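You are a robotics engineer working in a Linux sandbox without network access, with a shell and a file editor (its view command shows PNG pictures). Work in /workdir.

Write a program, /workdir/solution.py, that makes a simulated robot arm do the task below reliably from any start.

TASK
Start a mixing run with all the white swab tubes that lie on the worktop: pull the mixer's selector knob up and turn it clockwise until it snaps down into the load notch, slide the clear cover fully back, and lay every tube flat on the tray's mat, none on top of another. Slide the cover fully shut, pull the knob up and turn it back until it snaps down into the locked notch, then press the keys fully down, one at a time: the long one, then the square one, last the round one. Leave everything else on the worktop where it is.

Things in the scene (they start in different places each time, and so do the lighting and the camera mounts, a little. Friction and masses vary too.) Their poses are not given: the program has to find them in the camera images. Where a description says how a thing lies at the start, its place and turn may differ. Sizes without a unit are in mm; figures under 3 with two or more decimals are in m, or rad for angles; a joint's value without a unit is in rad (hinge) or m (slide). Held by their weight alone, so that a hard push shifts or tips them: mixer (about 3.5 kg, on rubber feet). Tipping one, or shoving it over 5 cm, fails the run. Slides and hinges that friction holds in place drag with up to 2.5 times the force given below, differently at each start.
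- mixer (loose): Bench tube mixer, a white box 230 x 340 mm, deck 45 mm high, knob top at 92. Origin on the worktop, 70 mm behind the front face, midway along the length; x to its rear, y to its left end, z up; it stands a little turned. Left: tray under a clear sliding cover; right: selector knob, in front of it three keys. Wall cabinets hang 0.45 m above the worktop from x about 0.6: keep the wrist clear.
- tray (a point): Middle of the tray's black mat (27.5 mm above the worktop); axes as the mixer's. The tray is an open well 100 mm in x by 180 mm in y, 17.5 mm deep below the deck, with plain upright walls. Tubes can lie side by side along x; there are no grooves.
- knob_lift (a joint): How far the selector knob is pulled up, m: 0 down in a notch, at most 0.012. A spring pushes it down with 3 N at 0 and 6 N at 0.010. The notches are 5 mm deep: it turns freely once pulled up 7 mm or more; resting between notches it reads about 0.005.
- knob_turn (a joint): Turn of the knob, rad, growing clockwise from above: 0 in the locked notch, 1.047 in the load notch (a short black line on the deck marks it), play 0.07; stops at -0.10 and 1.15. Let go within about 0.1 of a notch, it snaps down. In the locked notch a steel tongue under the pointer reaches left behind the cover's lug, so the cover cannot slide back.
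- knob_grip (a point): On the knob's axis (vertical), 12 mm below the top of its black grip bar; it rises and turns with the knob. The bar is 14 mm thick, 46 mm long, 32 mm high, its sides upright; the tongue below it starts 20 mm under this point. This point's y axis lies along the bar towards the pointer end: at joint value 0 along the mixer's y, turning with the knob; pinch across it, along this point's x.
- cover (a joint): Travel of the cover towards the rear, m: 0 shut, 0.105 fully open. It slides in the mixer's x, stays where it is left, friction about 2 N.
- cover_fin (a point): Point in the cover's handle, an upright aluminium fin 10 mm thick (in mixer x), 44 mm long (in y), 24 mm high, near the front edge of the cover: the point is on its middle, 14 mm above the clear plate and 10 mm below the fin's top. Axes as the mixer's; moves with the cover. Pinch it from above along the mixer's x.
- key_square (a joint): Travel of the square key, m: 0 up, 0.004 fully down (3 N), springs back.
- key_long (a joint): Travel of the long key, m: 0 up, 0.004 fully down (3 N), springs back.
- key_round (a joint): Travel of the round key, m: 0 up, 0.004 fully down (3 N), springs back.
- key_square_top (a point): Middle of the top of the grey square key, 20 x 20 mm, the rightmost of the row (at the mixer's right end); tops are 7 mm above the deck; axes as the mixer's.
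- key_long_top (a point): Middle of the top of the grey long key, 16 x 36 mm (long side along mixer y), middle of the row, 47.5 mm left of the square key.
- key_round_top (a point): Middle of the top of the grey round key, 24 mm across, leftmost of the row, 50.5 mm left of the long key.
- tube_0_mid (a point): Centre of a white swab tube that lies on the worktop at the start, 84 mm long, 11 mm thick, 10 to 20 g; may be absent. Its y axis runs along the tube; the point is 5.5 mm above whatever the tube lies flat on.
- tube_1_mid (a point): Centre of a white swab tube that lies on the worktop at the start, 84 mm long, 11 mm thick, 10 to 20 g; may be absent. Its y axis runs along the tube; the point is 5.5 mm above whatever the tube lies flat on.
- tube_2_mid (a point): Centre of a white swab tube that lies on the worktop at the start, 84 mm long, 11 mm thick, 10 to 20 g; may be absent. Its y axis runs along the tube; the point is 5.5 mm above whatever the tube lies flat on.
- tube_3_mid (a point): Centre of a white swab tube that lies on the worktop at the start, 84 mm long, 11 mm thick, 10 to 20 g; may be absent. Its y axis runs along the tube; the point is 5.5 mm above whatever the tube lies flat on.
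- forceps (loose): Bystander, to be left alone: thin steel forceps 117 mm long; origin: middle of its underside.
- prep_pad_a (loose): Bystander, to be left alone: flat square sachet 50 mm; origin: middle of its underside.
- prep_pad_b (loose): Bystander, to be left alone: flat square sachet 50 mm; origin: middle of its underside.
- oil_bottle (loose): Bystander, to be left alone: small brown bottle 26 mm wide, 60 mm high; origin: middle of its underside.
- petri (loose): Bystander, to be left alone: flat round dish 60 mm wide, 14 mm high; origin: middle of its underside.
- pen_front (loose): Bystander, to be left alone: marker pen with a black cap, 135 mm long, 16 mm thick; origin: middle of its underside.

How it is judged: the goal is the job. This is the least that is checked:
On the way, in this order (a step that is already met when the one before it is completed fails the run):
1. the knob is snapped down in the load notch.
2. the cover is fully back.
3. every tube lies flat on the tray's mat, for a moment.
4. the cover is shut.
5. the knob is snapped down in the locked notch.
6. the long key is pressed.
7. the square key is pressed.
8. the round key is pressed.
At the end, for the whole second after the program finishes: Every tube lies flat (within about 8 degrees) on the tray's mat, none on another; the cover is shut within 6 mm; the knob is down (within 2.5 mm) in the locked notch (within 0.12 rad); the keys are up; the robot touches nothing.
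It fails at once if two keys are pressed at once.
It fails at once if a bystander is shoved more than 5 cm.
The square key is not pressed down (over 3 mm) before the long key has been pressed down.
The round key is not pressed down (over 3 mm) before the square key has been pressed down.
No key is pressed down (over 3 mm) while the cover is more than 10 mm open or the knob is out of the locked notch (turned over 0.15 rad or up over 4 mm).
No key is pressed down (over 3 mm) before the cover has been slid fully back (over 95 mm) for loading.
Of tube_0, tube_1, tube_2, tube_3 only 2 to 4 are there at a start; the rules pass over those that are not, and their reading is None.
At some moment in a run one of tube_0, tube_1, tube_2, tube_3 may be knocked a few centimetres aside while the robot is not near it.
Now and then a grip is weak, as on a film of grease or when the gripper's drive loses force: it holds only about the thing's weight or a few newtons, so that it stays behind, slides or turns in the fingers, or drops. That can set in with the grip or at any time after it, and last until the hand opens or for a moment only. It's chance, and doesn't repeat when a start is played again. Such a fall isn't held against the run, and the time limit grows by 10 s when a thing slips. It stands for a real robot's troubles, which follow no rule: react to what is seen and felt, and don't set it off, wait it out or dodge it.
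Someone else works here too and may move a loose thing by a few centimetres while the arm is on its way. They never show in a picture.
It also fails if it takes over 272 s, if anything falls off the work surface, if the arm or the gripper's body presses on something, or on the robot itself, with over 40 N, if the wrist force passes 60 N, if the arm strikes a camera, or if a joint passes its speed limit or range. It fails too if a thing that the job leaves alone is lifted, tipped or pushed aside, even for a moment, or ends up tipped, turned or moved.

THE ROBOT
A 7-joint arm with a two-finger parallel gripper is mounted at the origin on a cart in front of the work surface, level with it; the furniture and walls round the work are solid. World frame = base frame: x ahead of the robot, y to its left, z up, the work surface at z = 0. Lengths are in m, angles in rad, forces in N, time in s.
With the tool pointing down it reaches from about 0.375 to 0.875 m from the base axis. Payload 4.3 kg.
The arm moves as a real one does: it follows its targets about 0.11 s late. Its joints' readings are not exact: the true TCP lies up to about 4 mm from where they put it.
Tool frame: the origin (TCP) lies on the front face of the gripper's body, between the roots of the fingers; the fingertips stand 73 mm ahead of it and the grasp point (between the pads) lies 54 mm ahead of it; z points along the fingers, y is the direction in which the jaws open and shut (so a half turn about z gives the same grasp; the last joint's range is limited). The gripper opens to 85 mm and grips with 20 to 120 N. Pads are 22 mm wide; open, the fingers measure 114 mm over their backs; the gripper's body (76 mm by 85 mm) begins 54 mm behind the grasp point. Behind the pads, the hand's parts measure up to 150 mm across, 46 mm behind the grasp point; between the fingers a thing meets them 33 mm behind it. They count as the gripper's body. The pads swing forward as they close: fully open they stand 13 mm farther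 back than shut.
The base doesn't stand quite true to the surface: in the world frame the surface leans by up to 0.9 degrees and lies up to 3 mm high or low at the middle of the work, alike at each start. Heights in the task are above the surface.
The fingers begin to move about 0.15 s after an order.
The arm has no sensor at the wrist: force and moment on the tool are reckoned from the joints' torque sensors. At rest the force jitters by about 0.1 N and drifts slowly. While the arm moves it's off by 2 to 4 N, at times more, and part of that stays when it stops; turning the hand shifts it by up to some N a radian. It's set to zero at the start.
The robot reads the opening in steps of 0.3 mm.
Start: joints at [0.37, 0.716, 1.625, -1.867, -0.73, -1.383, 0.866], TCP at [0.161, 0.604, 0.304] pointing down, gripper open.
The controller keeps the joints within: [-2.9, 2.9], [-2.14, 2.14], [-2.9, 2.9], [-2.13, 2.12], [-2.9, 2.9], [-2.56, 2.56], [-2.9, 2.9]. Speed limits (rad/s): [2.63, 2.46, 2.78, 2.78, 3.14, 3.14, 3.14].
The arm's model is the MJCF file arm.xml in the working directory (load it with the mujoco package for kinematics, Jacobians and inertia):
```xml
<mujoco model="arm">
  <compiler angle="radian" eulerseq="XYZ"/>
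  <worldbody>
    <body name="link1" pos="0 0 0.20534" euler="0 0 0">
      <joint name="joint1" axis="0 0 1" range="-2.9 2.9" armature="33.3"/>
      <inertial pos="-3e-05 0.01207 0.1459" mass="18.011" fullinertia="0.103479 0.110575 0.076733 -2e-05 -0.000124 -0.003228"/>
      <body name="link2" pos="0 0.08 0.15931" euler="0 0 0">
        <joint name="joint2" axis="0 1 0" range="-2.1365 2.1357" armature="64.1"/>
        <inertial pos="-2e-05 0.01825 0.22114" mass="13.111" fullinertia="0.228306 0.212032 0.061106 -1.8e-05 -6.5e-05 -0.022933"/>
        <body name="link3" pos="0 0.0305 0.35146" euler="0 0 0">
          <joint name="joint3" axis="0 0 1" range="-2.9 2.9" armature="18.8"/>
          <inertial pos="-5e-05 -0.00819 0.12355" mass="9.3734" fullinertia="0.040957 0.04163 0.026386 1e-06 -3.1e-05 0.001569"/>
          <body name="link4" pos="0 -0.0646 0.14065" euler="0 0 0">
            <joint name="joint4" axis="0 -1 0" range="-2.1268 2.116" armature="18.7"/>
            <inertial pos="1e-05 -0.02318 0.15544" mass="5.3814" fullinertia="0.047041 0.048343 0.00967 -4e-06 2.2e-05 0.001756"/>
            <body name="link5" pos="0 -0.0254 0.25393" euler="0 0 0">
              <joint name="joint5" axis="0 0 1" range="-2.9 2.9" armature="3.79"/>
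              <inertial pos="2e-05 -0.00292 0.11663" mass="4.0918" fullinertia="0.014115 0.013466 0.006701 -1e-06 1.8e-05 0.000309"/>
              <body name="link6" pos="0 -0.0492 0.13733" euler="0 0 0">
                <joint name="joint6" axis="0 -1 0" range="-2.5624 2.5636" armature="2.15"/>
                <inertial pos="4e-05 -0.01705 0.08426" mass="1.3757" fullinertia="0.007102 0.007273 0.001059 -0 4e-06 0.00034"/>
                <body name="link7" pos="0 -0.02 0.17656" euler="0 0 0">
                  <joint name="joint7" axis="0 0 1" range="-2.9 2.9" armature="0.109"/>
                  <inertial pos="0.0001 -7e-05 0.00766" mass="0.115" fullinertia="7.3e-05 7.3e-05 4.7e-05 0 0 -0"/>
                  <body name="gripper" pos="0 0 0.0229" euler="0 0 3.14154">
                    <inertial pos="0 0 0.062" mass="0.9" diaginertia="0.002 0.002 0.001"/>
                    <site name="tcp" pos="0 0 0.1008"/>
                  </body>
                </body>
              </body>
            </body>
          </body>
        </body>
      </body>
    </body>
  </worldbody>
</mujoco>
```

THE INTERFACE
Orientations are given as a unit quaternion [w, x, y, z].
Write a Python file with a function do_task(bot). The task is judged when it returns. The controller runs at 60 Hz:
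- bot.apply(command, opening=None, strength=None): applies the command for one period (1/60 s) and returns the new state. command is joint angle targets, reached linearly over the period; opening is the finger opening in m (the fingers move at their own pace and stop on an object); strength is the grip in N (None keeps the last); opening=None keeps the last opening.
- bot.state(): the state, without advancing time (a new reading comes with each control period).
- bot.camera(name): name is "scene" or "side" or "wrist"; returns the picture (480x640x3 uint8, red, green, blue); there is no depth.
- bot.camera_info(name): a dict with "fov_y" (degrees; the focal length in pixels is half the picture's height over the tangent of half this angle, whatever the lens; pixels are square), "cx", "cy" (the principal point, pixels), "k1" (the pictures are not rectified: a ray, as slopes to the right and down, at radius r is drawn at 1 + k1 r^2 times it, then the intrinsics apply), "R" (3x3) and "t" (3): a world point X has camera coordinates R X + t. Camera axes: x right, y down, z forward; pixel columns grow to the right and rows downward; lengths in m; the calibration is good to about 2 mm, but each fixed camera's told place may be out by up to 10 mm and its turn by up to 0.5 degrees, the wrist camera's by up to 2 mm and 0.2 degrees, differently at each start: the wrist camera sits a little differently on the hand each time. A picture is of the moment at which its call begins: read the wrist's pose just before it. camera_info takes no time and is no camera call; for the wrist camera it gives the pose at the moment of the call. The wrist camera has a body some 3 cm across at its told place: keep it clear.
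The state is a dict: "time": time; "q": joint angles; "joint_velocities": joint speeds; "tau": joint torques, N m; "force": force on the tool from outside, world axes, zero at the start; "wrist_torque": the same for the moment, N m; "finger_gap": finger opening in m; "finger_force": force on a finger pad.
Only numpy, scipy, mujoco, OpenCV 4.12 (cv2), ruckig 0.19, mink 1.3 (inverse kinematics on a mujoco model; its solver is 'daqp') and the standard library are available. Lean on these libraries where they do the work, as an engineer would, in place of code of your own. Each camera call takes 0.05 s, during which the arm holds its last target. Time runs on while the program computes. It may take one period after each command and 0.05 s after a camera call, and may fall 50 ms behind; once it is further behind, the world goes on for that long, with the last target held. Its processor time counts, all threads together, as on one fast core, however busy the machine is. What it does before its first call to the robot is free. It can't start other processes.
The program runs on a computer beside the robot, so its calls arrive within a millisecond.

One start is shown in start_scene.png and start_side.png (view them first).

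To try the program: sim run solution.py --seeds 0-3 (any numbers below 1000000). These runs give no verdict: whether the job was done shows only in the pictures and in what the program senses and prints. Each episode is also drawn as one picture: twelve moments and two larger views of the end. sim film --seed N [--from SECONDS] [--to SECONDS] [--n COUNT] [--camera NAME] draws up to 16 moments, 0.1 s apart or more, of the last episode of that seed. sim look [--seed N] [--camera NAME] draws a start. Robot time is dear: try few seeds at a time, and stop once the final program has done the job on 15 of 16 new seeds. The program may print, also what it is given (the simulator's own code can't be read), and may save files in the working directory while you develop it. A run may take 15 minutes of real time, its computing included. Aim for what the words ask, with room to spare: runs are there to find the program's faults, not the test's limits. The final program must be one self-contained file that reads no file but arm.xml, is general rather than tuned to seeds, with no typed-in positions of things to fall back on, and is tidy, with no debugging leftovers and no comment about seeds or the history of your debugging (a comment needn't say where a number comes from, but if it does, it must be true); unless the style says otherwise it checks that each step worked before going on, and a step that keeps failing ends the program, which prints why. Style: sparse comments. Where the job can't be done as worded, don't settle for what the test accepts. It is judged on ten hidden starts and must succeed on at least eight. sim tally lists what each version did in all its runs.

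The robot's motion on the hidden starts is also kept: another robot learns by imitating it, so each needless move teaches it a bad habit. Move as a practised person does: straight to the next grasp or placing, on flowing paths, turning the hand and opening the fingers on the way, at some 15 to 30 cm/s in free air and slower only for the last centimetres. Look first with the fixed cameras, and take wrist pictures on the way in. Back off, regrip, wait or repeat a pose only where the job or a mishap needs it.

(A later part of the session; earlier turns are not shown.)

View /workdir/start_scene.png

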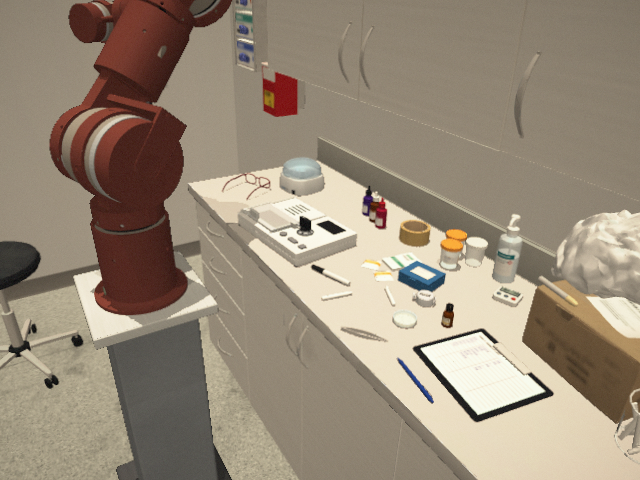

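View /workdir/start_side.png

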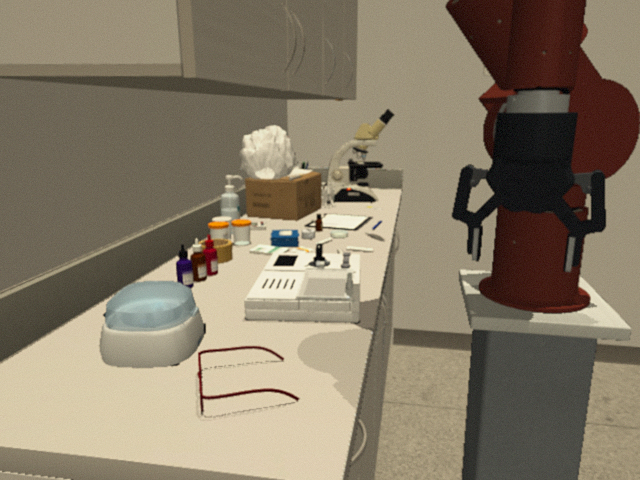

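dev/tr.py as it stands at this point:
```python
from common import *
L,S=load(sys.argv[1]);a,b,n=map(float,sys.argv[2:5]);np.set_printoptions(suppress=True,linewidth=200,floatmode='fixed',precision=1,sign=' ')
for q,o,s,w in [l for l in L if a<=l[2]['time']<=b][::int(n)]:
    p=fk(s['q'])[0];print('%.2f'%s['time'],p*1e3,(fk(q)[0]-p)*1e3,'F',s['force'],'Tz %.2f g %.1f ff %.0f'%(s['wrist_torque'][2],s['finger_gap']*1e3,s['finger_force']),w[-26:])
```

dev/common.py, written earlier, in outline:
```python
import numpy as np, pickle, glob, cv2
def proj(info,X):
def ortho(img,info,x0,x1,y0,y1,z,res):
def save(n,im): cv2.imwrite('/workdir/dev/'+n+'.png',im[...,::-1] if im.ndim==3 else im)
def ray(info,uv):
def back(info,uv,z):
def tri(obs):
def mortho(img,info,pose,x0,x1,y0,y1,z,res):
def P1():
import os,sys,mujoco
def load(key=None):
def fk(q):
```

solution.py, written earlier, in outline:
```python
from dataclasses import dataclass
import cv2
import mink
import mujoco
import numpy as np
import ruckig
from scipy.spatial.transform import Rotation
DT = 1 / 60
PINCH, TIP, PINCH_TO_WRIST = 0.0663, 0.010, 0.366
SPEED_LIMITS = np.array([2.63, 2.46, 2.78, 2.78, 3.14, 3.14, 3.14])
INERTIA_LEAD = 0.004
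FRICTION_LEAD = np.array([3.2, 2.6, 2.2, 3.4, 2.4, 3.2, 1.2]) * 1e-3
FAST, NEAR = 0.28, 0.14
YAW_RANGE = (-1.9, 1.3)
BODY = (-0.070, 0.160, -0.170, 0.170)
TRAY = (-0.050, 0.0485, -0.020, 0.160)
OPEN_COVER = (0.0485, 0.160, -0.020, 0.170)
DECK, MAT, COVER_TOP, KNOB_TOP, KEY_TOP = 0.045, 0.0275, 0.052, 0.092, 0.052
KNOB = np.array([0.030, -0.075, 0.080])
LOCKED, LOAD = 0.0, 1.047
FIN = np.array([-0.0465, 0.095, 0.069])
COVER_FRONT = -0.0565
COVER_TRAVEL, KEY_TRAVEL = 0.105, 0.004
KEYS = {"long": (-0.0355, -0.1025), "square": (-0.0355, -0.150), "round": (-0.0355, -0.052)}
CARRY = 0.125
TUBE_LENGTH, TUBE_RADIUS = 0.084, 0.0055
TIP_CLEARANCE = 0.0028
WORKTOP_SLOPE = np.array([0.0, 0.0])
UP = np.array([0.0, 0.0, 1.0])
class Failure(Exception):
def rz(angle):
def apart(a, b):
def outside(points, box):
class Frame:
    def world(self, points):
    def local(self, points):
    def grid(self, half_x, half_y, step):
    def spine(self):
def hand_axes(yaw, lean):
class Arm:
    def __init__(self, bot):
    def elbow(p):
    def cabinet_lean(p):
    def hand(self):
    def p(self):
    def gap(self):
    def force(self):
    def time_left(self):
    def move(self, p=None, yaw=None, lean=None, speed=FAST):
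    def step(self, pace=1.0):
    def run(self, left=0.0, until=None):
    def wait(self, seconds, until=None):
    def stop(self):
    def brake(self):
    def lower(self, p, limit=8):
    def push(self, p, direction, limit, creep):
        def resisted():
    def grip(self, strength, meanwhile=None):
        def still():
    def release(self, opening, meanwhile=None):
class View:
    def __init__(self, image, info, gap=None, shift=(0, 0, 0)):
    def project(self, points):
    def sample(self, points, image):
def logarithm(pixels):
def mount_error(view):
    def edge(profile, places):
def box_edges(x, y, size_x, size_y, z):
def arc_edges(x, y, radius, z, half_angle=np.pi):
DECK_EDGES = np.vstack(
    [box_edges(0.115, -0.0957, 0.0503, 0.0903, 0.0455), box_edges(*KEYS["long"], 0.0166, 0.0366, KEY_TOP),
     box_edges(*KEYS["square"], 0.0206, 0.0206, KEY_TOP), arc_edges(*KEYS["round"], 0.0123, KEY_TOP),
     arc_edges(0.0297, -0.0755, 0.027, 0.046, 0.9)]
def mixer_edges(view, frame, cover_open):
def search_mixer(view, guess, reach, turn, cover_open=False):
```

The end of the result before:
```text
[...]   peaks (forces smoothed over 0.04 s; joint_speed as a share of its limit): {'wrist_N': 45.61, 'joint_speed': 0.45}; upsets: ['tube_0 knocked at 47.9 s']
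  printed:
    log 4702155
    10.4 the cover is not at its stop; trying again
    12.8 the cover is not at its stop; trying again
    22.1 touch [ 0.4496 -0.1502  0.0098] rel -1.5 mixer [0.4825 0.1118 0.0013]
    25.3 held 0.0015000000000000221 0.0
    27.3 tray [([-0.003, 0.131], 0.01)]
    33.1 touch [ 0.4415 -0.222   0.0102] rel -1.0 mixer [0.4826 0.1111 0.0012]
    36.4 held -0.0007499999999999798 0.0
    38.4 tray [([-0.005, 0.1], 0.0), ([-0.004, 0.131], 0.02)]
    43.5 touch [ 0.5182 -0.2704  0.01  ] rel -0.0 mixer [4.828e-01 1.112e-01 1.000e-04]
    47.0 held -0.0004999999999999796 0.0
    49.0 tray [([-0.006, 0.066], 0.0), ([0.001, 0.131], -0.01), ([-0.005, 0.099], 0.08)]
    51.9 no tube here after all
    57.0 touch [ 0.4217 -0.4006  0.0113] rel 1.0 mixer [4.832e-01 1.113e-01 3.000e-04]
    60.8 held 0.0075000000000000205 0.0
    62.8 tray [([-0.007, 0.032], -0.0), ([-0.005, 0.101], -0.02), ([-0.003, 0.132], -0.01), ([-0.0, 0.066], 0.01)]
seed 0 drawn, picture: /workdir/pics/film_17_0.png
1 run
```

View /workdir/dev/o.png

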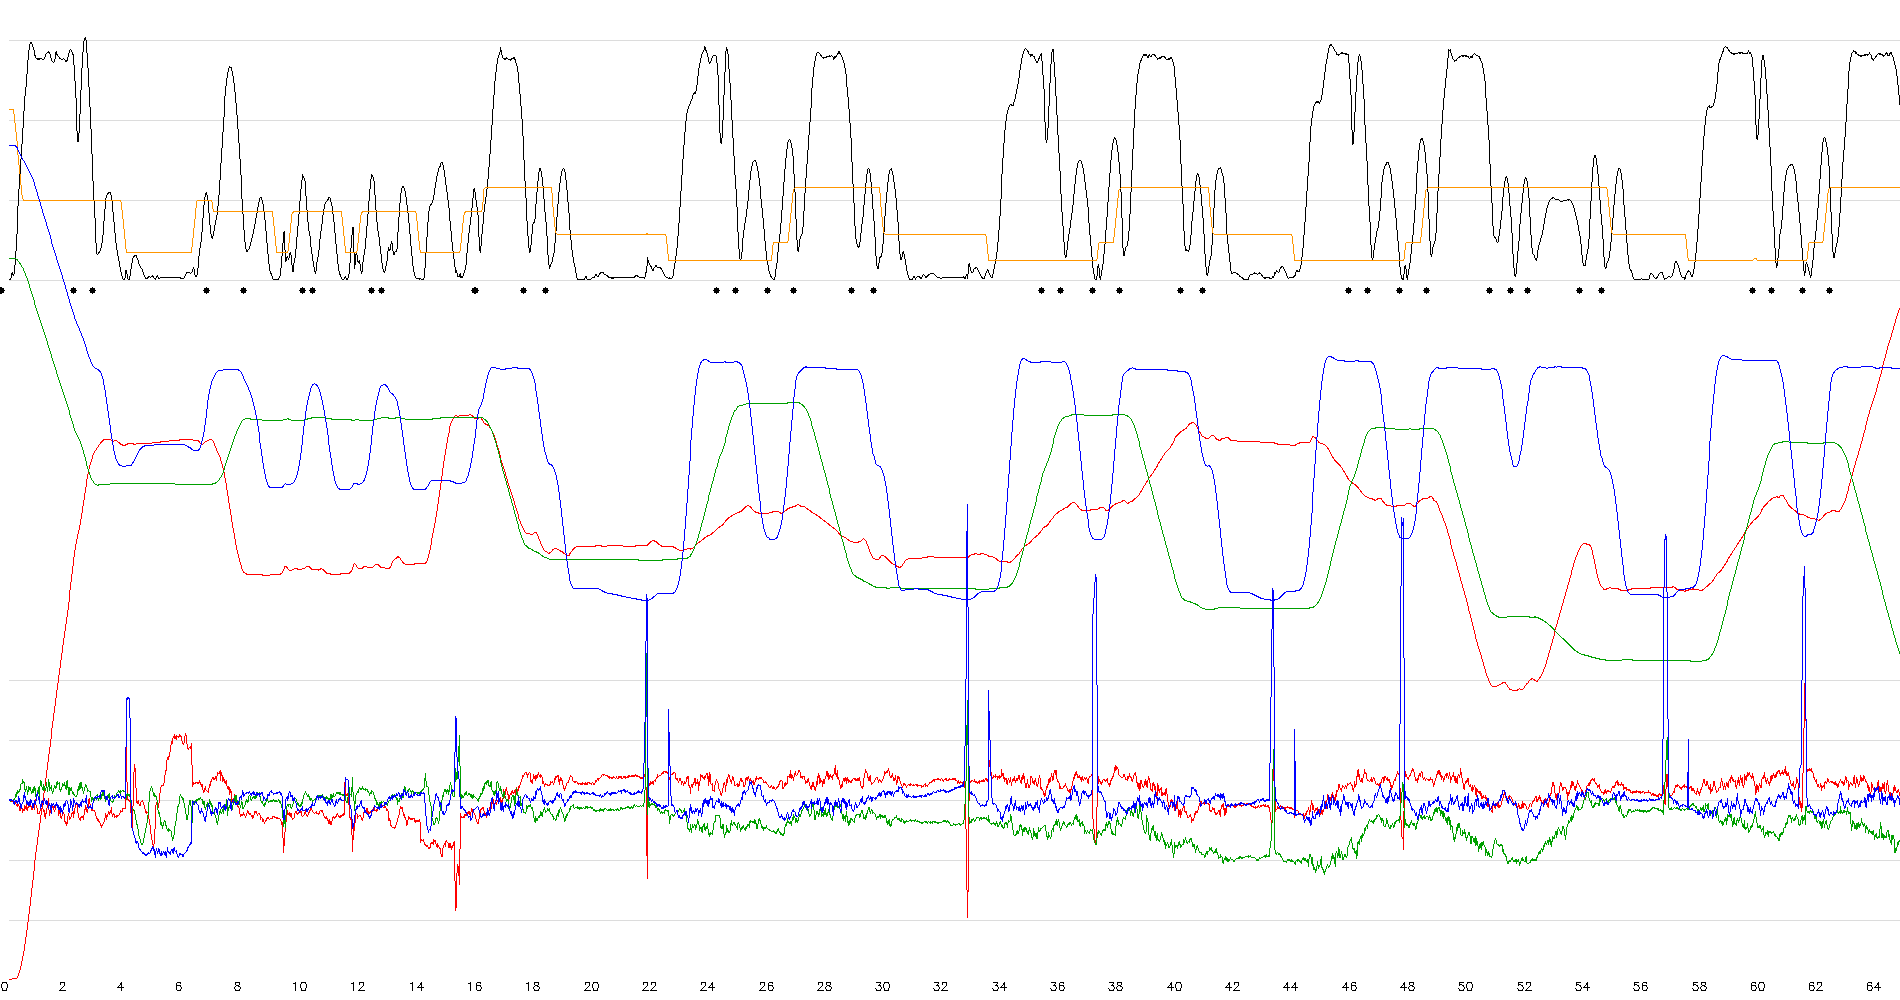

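```bash
cd /workdir/dev; python tr.py 4702155 36.6 37.7 4; echo;python tr.py 4702155 46.9 48.1 5; echo; python tr.py 4702155 15.0 15.8 3; echo;python tr.py 4702155 4 6.7 9; cat > wv.py <<'E'
from common import *
import solution as X,time
T=[];tt=[]
for key in sys.argv[1:]:
  L,S=load(key)
  for s in S[2:]:
    if 'pick' not in s['where'] or s['cam']!='wrist':continue
    j=X.Job.__new__(X.Job);j.mixer=X.Frame(*s['mixer']);j.waiting=[];j.not_tubes=[];v=mk(s);t=time.time();j.note(v);tt.append(time.time()-t)
    im=np.clip(s['img']*1.3,0,255).astype(np.uint8)
    for t in j.waiting:
        u,w=v.project(t.spine());cv2.line(im,(int(u[0]),int(w[0])),(int(u[-1]),int(w[-1])),(255,0,0),2)
    im=cv2.resize(im,(384,288),interpolation=cv2.INTER_AREA);cv2.putText(im,'%s %.1f'%(key,s['s']['time']),(2,280),0,.5,(255,255,0));T.append(im)
print(np.mean(tt),max(tt));T+=[T[0]*0]*(-len(T)%5);save('o',np.vstack([np.hstack(T[i:i+5]) for i in range(0,len(T),5)]))
E
python wv.py 4702155
cat > mf.py <<'E'
from common import *
from solution import *
import time
L,S=load(sys.argv[1])
for s in S[2:]:
    if 'track' not in s['where']:continue
    v=mk(s);f=Frame(*s['mixer']);t=time.time();g=fit_mixer(v,f,s['open']);t1=time.time();h,sc=search_mixer(v,f,.05,.125,s['open']);t2=time.time();g2=fit_mixer(v,h,s['open'])
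    print('%.1f'%s['s']['time'],s['where'][:22].ljust(22),*[(np.r_[x.p,x.yaw]*1e3).round(1) if x else None for x in(g,g2)],'%.2f %.0f %.0f ms'%(sc,(t1-t)*1e3,(t2-t1)*1e3),read_cover(v,g2 or f))
E
python mf.py 4702155
```

View /workdir/dev/o.png

```text
36.60 [ 475.3  208.9  127.4] [ 3.1  6.0 -6.4] F [ 1.9 -4.3  0.2] Tz -0.14 g 10.0 ff 22 load/place/lower
36.67 [ 476.5  210.4  124.6] [-2.5  2.8 -9.5] F [ 1.8 -3.8  0.5] Tz -0.09 g 10.0 ff 22 load/place/lower
36.73 [ 477.4  211.9  120.6] [ -3.5   1.0 -10.9] F [ 1.4 -3.8 -0.1] Tz -0.12 g 10.0 ff 22 load/place/lower
36.80 [ 478.3  213.1  115.4] [ -4.3  -0.5 -12.6] F [ 2.6 -3.9  1.4] Tz -0.16 g 10.0 ff 22 load/place/lower
36.87 [ 478.1  213.6  108.5] [ -4.0  -1.3 -13.6] F [ 4.3 -3.3  1.5] Tz -0.23 g 10.0 ff 22 load/place/lower
36.93 [ 476.7  213.4  100.1] [ -2.6  -1.4 -13.9] F [ 4.3 -2.5  0.7] Tz -0.22 g 10.0 ff 22 load/place/lower
37.00 [ 475.0  213.0   90.7] [ -0.8  -1.3 -13.8] F [ 3.7 -3.6  0.0] Tz -0.21 g 10.0 ff 22 load/place/lower
37.07 [ 473.7  212.9   80.8] [  0.6  -1.4 -12.8] F [ 3.7 -3.9 -0.5] Tz -0.22 g 10.0 ff 22 load/place/lower
37.13 [ 473.1  212.8   71.1] [  1.1  -1.3 -11.0] F [ 3.6 -4.2  1.5] Tz -0.20 g 10.0 ff 22 load/place/lower
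37.20 [ 473.0  212.3   62.1] [ 1.3 -0.9 -9.0] F [ 3.8 -5.6  1.3] Tz -0.21 g 10.0 ff 22 load/place/lower
37.27 [ 473.0  211.8   54.4] [ 1.2 -0.4 -6.9] F [ 3.7 -5.5  1.0] Tz -0.23 g 10.0 ff 22 load/place/lower
37.33 [ 473.2  211.4   48.2] [ 1.0 -0.0 -4.4] F [ 3.3 -5.4  0.3] Tz -0.20 g 10.0 ff 22 load/place/lower
37.40 [ 473.3  211.1   43.7] [ 0.9  0.2 -2.2] F [ 3.9 -4.9  0.8] Tz -0.22 g 10.0 ff 22 load/place/lower
37.47 [ 473.4  211.0   41.1] [ 0.8  0.4 -1.0] F [ 3.8 -4.9  2.2] Tz -0.24 g 10.0 ff 22 load/place/lower
37.58 [ 473.6  211.0   40.2] [ 0.5  0.3 -0.6] F [-7.3 -7.4 37.0] Tz -0.23 g 10.0 ff 26 load/place/release/wait
37.65 [ 473.8  211.2   40.1] [ 0.3  0.2 -0.6] F [ 2.8 -5.7  1.3] Tz -0.22 g 13.5 ff 0 load/place/release/wait

46.90 [ 481.9  165.3  129.3] [-1.2  9.7 -2.3] F [ 3.4 -4.7 -0.6] Tz -0.22 g 10.0 ff 22 load/place/hover/head
47.03 [ 481.1  177.6  129.1] [-1.4  2.4 -5.8] F [ 3.7 -3.4 -0.9] Tz -0.22 g 10.0 ff 22 load/place/lower
47.12 [ 480.2  179.0  127.6] [ 0.4  2.6 -6.2] F [ 3.6 -3.9 -0.3] Tz -0.19 g 10.0 ff 22 load/place/lower
47.20 [ 480.0  180.4  124.2] [-3.9 -0.0 -8.6] F [ 2.6 -3.0  0.6] Tz -0.18 g 10.0 ff 22 load/place/lower
47.28 [ 481.2  182.0  119.4] [ -4.7  -2.6 -10.8] F [ 2.6 -2.4  1.7] Tz -0.14 g 10.0 ff 22 load/place/lower
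47.37 [ 480.9  181.7  112.2] [ -4.2  -3.1 -12.7] F [ 3.1 -3.5  1.8] Tz -0.17 g 10.0 ff 22 load/place/lower
47.45 [ 478.9  180.8  102.3] [ -2.0  -2.7 -13.3] F [ 3.7 -3.4  0.8] Tz -0.21 g 10.0 ff 22 load/place/lower
47.53 [ 477.0  179.9   90.9] [  0.0  -2.2 -13.5] F [ 3.9 -4.5 -0.4] Tz -0.23 g 10.0 ff 22 load/place/lower
47.62 [ 476.2  179.4   78.8] [  0.8  -1.9 -12.2] F [ 3.3 -4.1  0.5] Tz -0.19 g 10.0 ff 22 load/place/lower
47.70 [ 476.0  178.8   66.9] [ 1.0 -1.4 -9.8] F [ 2.3 -4.7  1.6] Tz -0.16 g 10.0 ff 22 load/place/lower
47.78 [ 475.9  177.9   56.7] [ 1.1 -0.6 -7.4] F [ 2.7 -4.2 -0.2] Tz -0.14 g 10.0 ff 22 load/place/lower
47.87 [ 476.0  177.4   48.6] [ 1.0 -0.1 -4.3] F [ 3.7 -3.8  1.2] Tz -0.20 g 10.0 ff 22 load/place/lower
47.95 [ 476.0  177.1   43.3] [ 1.0  0.2 -1.8] F [ 4.5 -3.2  0.4] Tz -0.24 g 10.0 ff 22 load/place/lower
48.08 [ 476.3  177.0   40.7] [ 0.7  0.3 -0.5] F [-6.0  0.6 47.1] Tz -0.27 g 10.0 ff 27 load/place/release/wait

15.00 [ 473.9  204.2   69.8] [ 16.1   2.4   0.4] F [-7.8 -3.1  0.5] Tz -0.04 g 13.8 ff 2 slide_cover/push
15.05 [ 480.6  204.6   69.8] [16.1  2.2 -0.1] F [-7.7 -3.8  0.4] Tz 0.00 g 13.8 ff 2 slide_cover/push
15.10 [ 487.6  204.9   69.8] [15.2  1.8 -2.0] F [-8.1 -1.4 -0.8] Tz 0.01 g 13.8 ff 2 slide_cover/push
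15.15 [ 494.9  205.2   69.8] [14.1  1.7 -2.3] F [-9.2 -0.2 -1.5] Tz 0.04 g 13.8 ff 2 slide_cover/push
15.20 [ 502.2  205.6   69.9] [12.8  1.6 -2.4] F [-8.0  0.6 -1.9] Tz 0.07 g 13.8 ff 2 slide_cover/push
15.25 [ 509.0  206.0   69.8] [11.3  1.5 -2.4] F [-7.3  1.8 -2.4] Tz 0.06 g 13.8 ff 2 slide_cover/push
15.30 [ 515.2  206.4   69.7] [ 9.9  1.4 -2.3] F [-6.8  1.1 -1.5] Tz 0.08 g 13.8 ff 2 slide_cover/push
15.35 [ 520.7  206.7   69.6] [ 8.2  1.3 -2.2] F [-7.1  1.4 -0.9] Tz 0.06 g 13.8 ff 2 slide_cover/push
15.40 [ 525.5  207.0   69.6] [ 6.2  1.1 -2.1] F [-7.5  1.6 -0.7] Tz 0.07 g 13.8 ff 2 slide_cover/push
15.45 [ 529.4  207.2   69.5] [ 4.0  1.0 -2.0] F [-7.2  3.0  0.3] Tz 0.05 g 13.8 ff 2 slide_cover/push
15.50 [ 532.5  207.3   69.4] [ 2.6  1.0 -1.9] F [-7.7  1.8  1.5] Tz 0.09 g 13.8 ff 2 slide_cover/push
15.55 [ 534.5  207.2   69.1] [ 1.8  1.2 -1.6] F [-7.6  0.5  1.4] Tz 0.09 g 13.8 ff 2 slide_cover/push
15.60 [ 535.8  207.0   68.7] [-0.4  0.7 -1.4] F [-10.8   1.6   5.0] Tz 0.06 g 13.8 ff 4 slide_cover/push
15.65 [ 536.1  206.9   68.3] [-1.1 -3.5  0.9] F [-17.6   4.1  13.5] Tz 0.04 g 13.8 ff 7 slide_cover/release/wait
15.70 [ 535.9  206.6   68.2] [-0.9 -3.1  1.0] F [-10.7   5.9   5.5] Tz 0.04 g 13.8 ff 4 slide_cover/release/wait
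15.75 [ 536.0  206.4   68.3] [-1.0 -2.9  0.9] F [-13.1   9.6   3.0] Tz 0.08 g 13.8 ff 5 slide_cover/release/wait
15.80 [ 536.2  206.2   68.4] [-1.2 -2.7  0.7] F [-2.6 -0.3 -1.4] Tz -0.01 g 17.4 ff 0 slide_cover/release/wait

4.00 [ 519.4   40.3   79.7] [-2.9  0.1 -1.9] F [-2.9  1.0  0.8] Tz 0.01 g 39.9 ff 0 turn_knob/lower
4.15 [ 517.1   40.5   77.2] [-0.5 -0.2  0.1] F [-2.1  1.6  0.7] Tz -0.03 g 39.9 ff 0 turn_knob/grip/wait
4.30 [ 516.7   40.5   77.0] [-0.1 -0.2  0.3] F [-1.4  1.4  0.4] Tz -0.04 g 19.3 ff 0 turn_knob/grip/wait
4.45 [ 517.4   40.6   77.1] [ 0.4 -0.2  3.9] F [-0.2  0.8 15.8] Tz 0.01 g 13.5 ff 36 turn_knob
4.60 [ 517.2   40.7   79.9] [ 3.1 -0.3  4.8] F [ 5.8 -1.8 -5.9] Tz -0.05 g 13.5 ff 33 turn_knob
4.75 [ 517.5   40.8   84.1] [ 3.2 -0.8  3.5] F [-0.0 -5.7 -7.5] Tz -0.03 g 13.5 ff 35 turn_knob
4.90 [ 517.5   40.9   86.6] [ 3.1 -1.5  2.2] F [-0.2 -7.3 -8.8] Tz -0.05 g 13.5 ff 34 turn_knob
5.05 [ 517.6   40.7   87.2] [ 1.3 -1.1  0.6] F [-2.1 -3.6 -8.9] Tz -0.00 g 13.5 ff 35 turn_knob
5.20 [ 518.0   40.4   87.3] [ 0.1 -1.0 -0.4] F [-6.5  2.3 -8.4] Tz 0.12 g 13.5 ff 36 turn_knob
5.35 [ 518.2   40.6   87.6] [-0.5 -2.3 -1.2] F [-1.4  0.7 -8.7] Tz 0.04 g 13.5 ff 34 turn_knob
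5.50 [ 518.6   40.7   87.7] [-1.3 -2.4 -2.0] F [ 1.4 -3.1 -9.2] Tz 0.05 g 13.5 ff 33 turn_knob
5.65 [ 519.0   40.5   87.9] [-2.0 -2.3 -2.7] F [ 3.3 -3.4 -8.8] Tz 0.03 g 13.5 ff 32 turn_knob
5.80 [ 519.4   40.4   87.7] [-2.4 -1.7 -2.9] F [ 7.3 -5.1 -9.0] Tz 0.02 g 13.5 ff 31 turn_knob
5.95 [ 519.7   40.1   87.6] [-2.5 -0.6 -2.9] F [10.6 -6.4 -8.9] Tz -0.00 g 13.5 ff 31 turn_knob
6.10 [ 519.9   39.7   87.6] [-2.8 -0.2 -3.1] F [10.6 -1.0 -9.4] Tz 0.02 g 13.5 ff 33 turn_knob
6.25 [ 520.1   39.5   87.7] [-2.8 -0.8 -3.4] F [ 9.8  0.5 -9.2] Tz 0.02 g 13.5 ff 34 turn_knob
6.40 [ 520.2   39.6   87.1] [-2.0 -2.8 -4.1] F [ 9.8 -3.2 -8.3] Tz -0.05 g 13.5 ff 34 turn_knob
6.55 [ 520.2   39.5   85.8] [-2.1 -2.7 -4.2] F [ 8.6 -0.8 -7.2] Tz -0.02 g 13.5 ff 34 turn_knob/release/wait
6.70 [ 519.5   39.0   84.5] [ 0.9 -1.5  1.9] F [ 2.7 -0.1 -0.4] Tz -0.12 g 31.9 ff 0 turn_knob/rise
0.033225846290588376 0.04024553298950195
2.5 turn_knob/hover/track_ None [ 4.835e+02  1.109e+02 -2.000e-01  5.860e+01] 0.42 2 19 ms None
3.2 turn_knob/hover/track_ [ 4.843e+02  1.107e+02 -4.000e-01  5.890e+01] [ 4.843e+02  1.107e+02 -4.000e-01  5.890e+01] 0.42 1 19 ms None
7.1 turn_knob/track_mixer  [ 4.841e+02  1.107e+02 -1.000e-01  5.860e+01] [ 4.841e+02  1.107e+02 -1.000e-01  5.860e+01] 0.36 1 18 ms None
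8.4 slide_cover/hover/trac [483.2 110.9  -0.7  57.4] [483.3 110.9  -0.7  57.5] 0.42 1 18 ms None
10.4 slide_cover/track_mixe [483.5 110.7  -0.8  58.5] [483.5 110.7  -0.8  58.5] 0.38 1 18 ms None
10.7 slide_cover/hover/trac [483.3 110.9  -0.8  57.6] [483.3 110.9  -0.8  57.6] 0.42 1 18 ms None
12.8 slide_cover/track_mixe [483.4 110.8  -0.8  57.5] [483.4 110.9  -0.8  57.5] 0.38 1 18 ms None
13.1 slide_cover/hover/trac [483.4 110.8  -0.9  57.8] [483.4 110.9  -0.8  57.8] 0.42 1 18 ms 0.008
16.3 slide_cover/track_mixe [482.5 111.8   1.3  58.9] [482.5 111.8   1.3  58.9] 0.18 2 22 ms 0.1060000000000001
24.6 load/place/hover/track [483.5 110.9   1.1  59.1] [483.5 110.9   1.1  59.1] 0.38 2 21 ms 0.1055000000000001
25.2 load/place/hover/track [482.6 111.2   0.6  56.1] [482.6 111.2   0.5  55.9] 0.23 2 21 ms 0.1052500000000001
27.2 load/place/track_mixer [482.6 111.1   1.2  58.6] [482.6 111.1   1.2  58.6] 0.20 2 21 ms 0.1052500000000001
35.7 load/place/hover/track [483.9 110.5   0.7  60. ] [484.  110.5   0.5  60.6] 0.33 2 22 ms 0.1052500000000001
36.4 load/place/hover/track [483.1 111.2  -0.   58. ] [483.1 111.2  -0.   58. ] 0.30 2 22 ms 0.1050000000000001
38.4 load/place/track_mixer [4.828e+02 1.112e+02 1.000e-01 5.610e+01] [4.828e+02 1.112e+02 1.000e-01 5.620e+01] 0.19 2 21 ms 0.1050000000000001
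46.3 load/place/hover/track [4.842e+02 1.106e+02 3.000e-01 5.900e+01] [4.842e+02 1.106e+02 3.000e-01 5.900e+01] 0.31 2 21 ms 0.1050000000000001
46.9 load/place/hover/track [4.834e+02 1.112e+02 2.000e-01 5.790e+01] [4.834e+02 1.112e+02 2.000e-01 5.790e+01] 0.33 2 21 ms 0.10475000000000009
48.9 load/place/track_mixer [4.832e+02 1.113e+02 3.000e-01 5.760e+01] [4.832e+02 1.113e+02 3.000e-01 5.760e+01] 0.27 2 21 ms 0.10475000000000009
60.1 load/place/hover/track [483.8 110.    0.   65.8] [483.8 110.    0.   65.8] 0.23 2 21 ms 0.1060000000000001
60.8 load/place/hover/track [4.836e+02 1.112e+02 3.000e-01 5.810e+01] [4.836e+02 1.112e+02 3.000e-01 5.800e+01] 0.39 2 21 ms 0.1050000000000001
62.7 load/place/track_mixer [483.4 111.2   0.5  57.5] [483.4 111.2   0.5  57.5] 0.35 2 21 ms 0.1052500000000001
```

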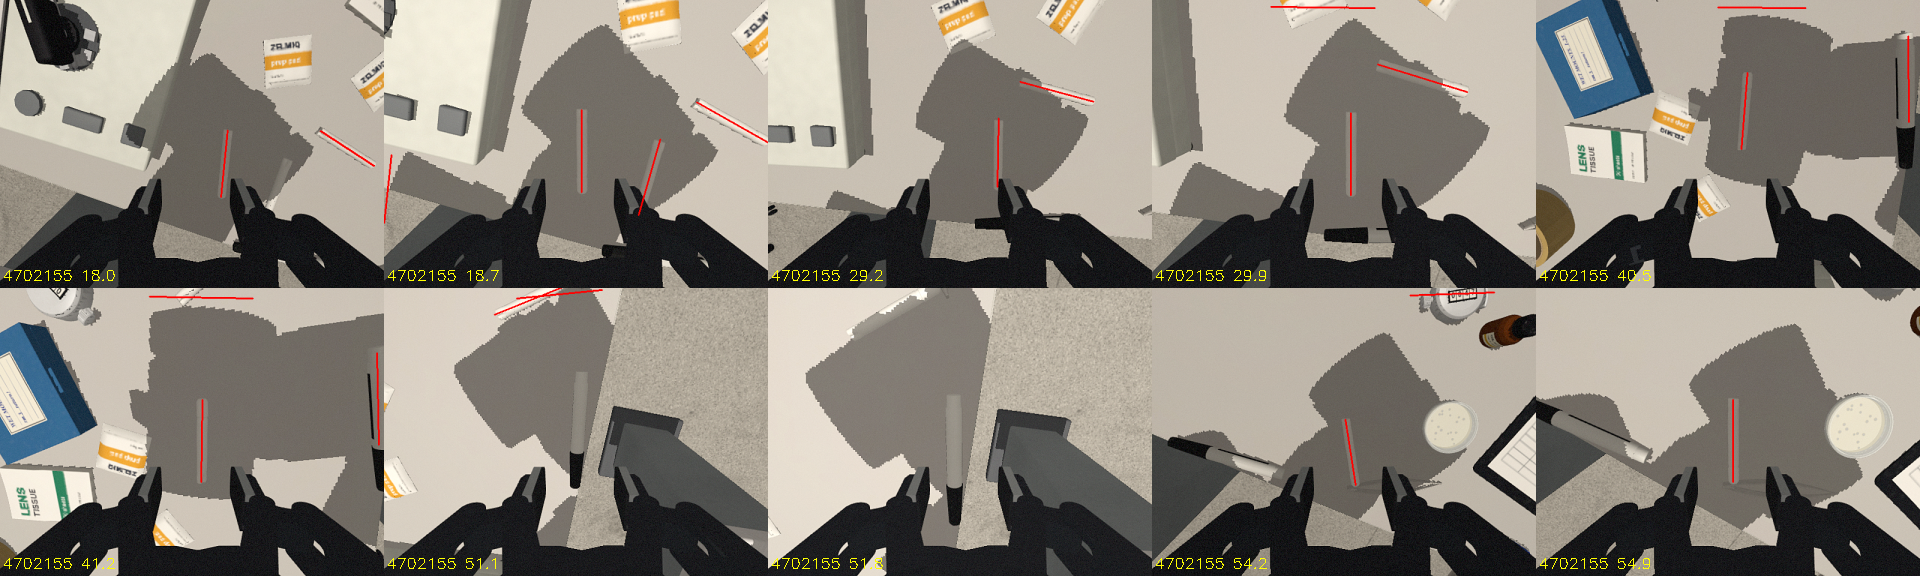

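```bash
cd /workdir/dev; cp logs/4702155.pkl logs/1.pkl; cat > id3.py <<'E'
from common import *
from scipy.signal import savgol_filter as sg
from scipy.interpolate import CubicSpline
from scipy.optimize import minimize
L,S=load(1);L=L[:-15];np.set_printoptions(suppress=True,linewidth=200,precision=3)
t=np.array([l[2]['time'] for l in L]);k=np.round(t*60).astype(int);N=k[-1]+1
Q=np.array([l[0] for l in L]);A=np.array([l[2]['q'] for l in L]);idx=np.maximum(np.searchsorted(k,np.arange(N),'right')-1,0);U=Q[idx][k[0]:]
T=np.arange(k[0],N);A=CubicSpline(k,A)(T);V=sg(A,5,2,1,1/60,axis=0);Ac=sg(A,7,3,2,1/60,axis=0)
im=np.full((1400,1900,3),255,np.uint8)
c=[.062,.06,.06,.06,.06,.06,.06];b=[.005,.0058,.0035,.0033,.0006,.0006,0]
for j in range(7):
    best=[]
    for d in np.arange(1,5.5,.5):
        y=np.interp(T-d,T,U[:,j])-A[:,j];ok=(abs(V[:,j])>.03)&(np.linalg.norm(V,axis=1)>.3);ok=np.convolve(ok,np.ones(7),'same')>6.5
        seg=np.cumsum(np.r_[0,np.diff(ok*1)>0]);X=np.c_[V[:,j],Ac[:,j],np.eye(seg.max()+1)[seg]]
        cc=np.linalg.lstsq(X[ok],y[ok],rcond=None)[0];best.append(((X@cc-y)[ok].std(),d,cc[:2],y-X[:,:2]@cc[:2]))
    B=min(best,key=lambda x:x[0]);print(j,B[:3]);m=(T>16*60)&(T<42*60)
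    for s,c in((B[3]*8000,(255,0,0)),(np.arcsinh(V[:,j]/.02)*15,(0,0,255)),(T*0,(0,0,0)),(np.linalg.norm(V,axis=1)*-30+95,(0,160,0))): cv2.polylines(im,[np.c_[(T/60-16)*73,100+200*j-s][m].astype(np.int32)],0,c)
save('o',im)
E
python id3.py
```

View /workdir/dev/o.png

```text
0 (np.float64(0.0003932895927709695), np.float64(1.5), array([0.075, 0.005]))
1 (np.float64(0.00025209238239055914), np.float64(1.5), array([0.075, 0.007]))
2 (np.float64(0.0005062409104703923), np.float64(2.5), array([0.057, 0.004]))
3 (np.float64(0.00026344503824422355), np.float64(2.5), array([0.06 , 0.004]))
4 (np.float64(0.0003975930871007023), np.float64(2.5), array([0.058, 0.002]))
5 (np.float64(0.00021970528737234716), np.float64(2.5), array([0.057, 0.001]))
6 (np.float64(0.00032489969567289166), np.float64(3.5), array([ 0.038, -0.001]))
```

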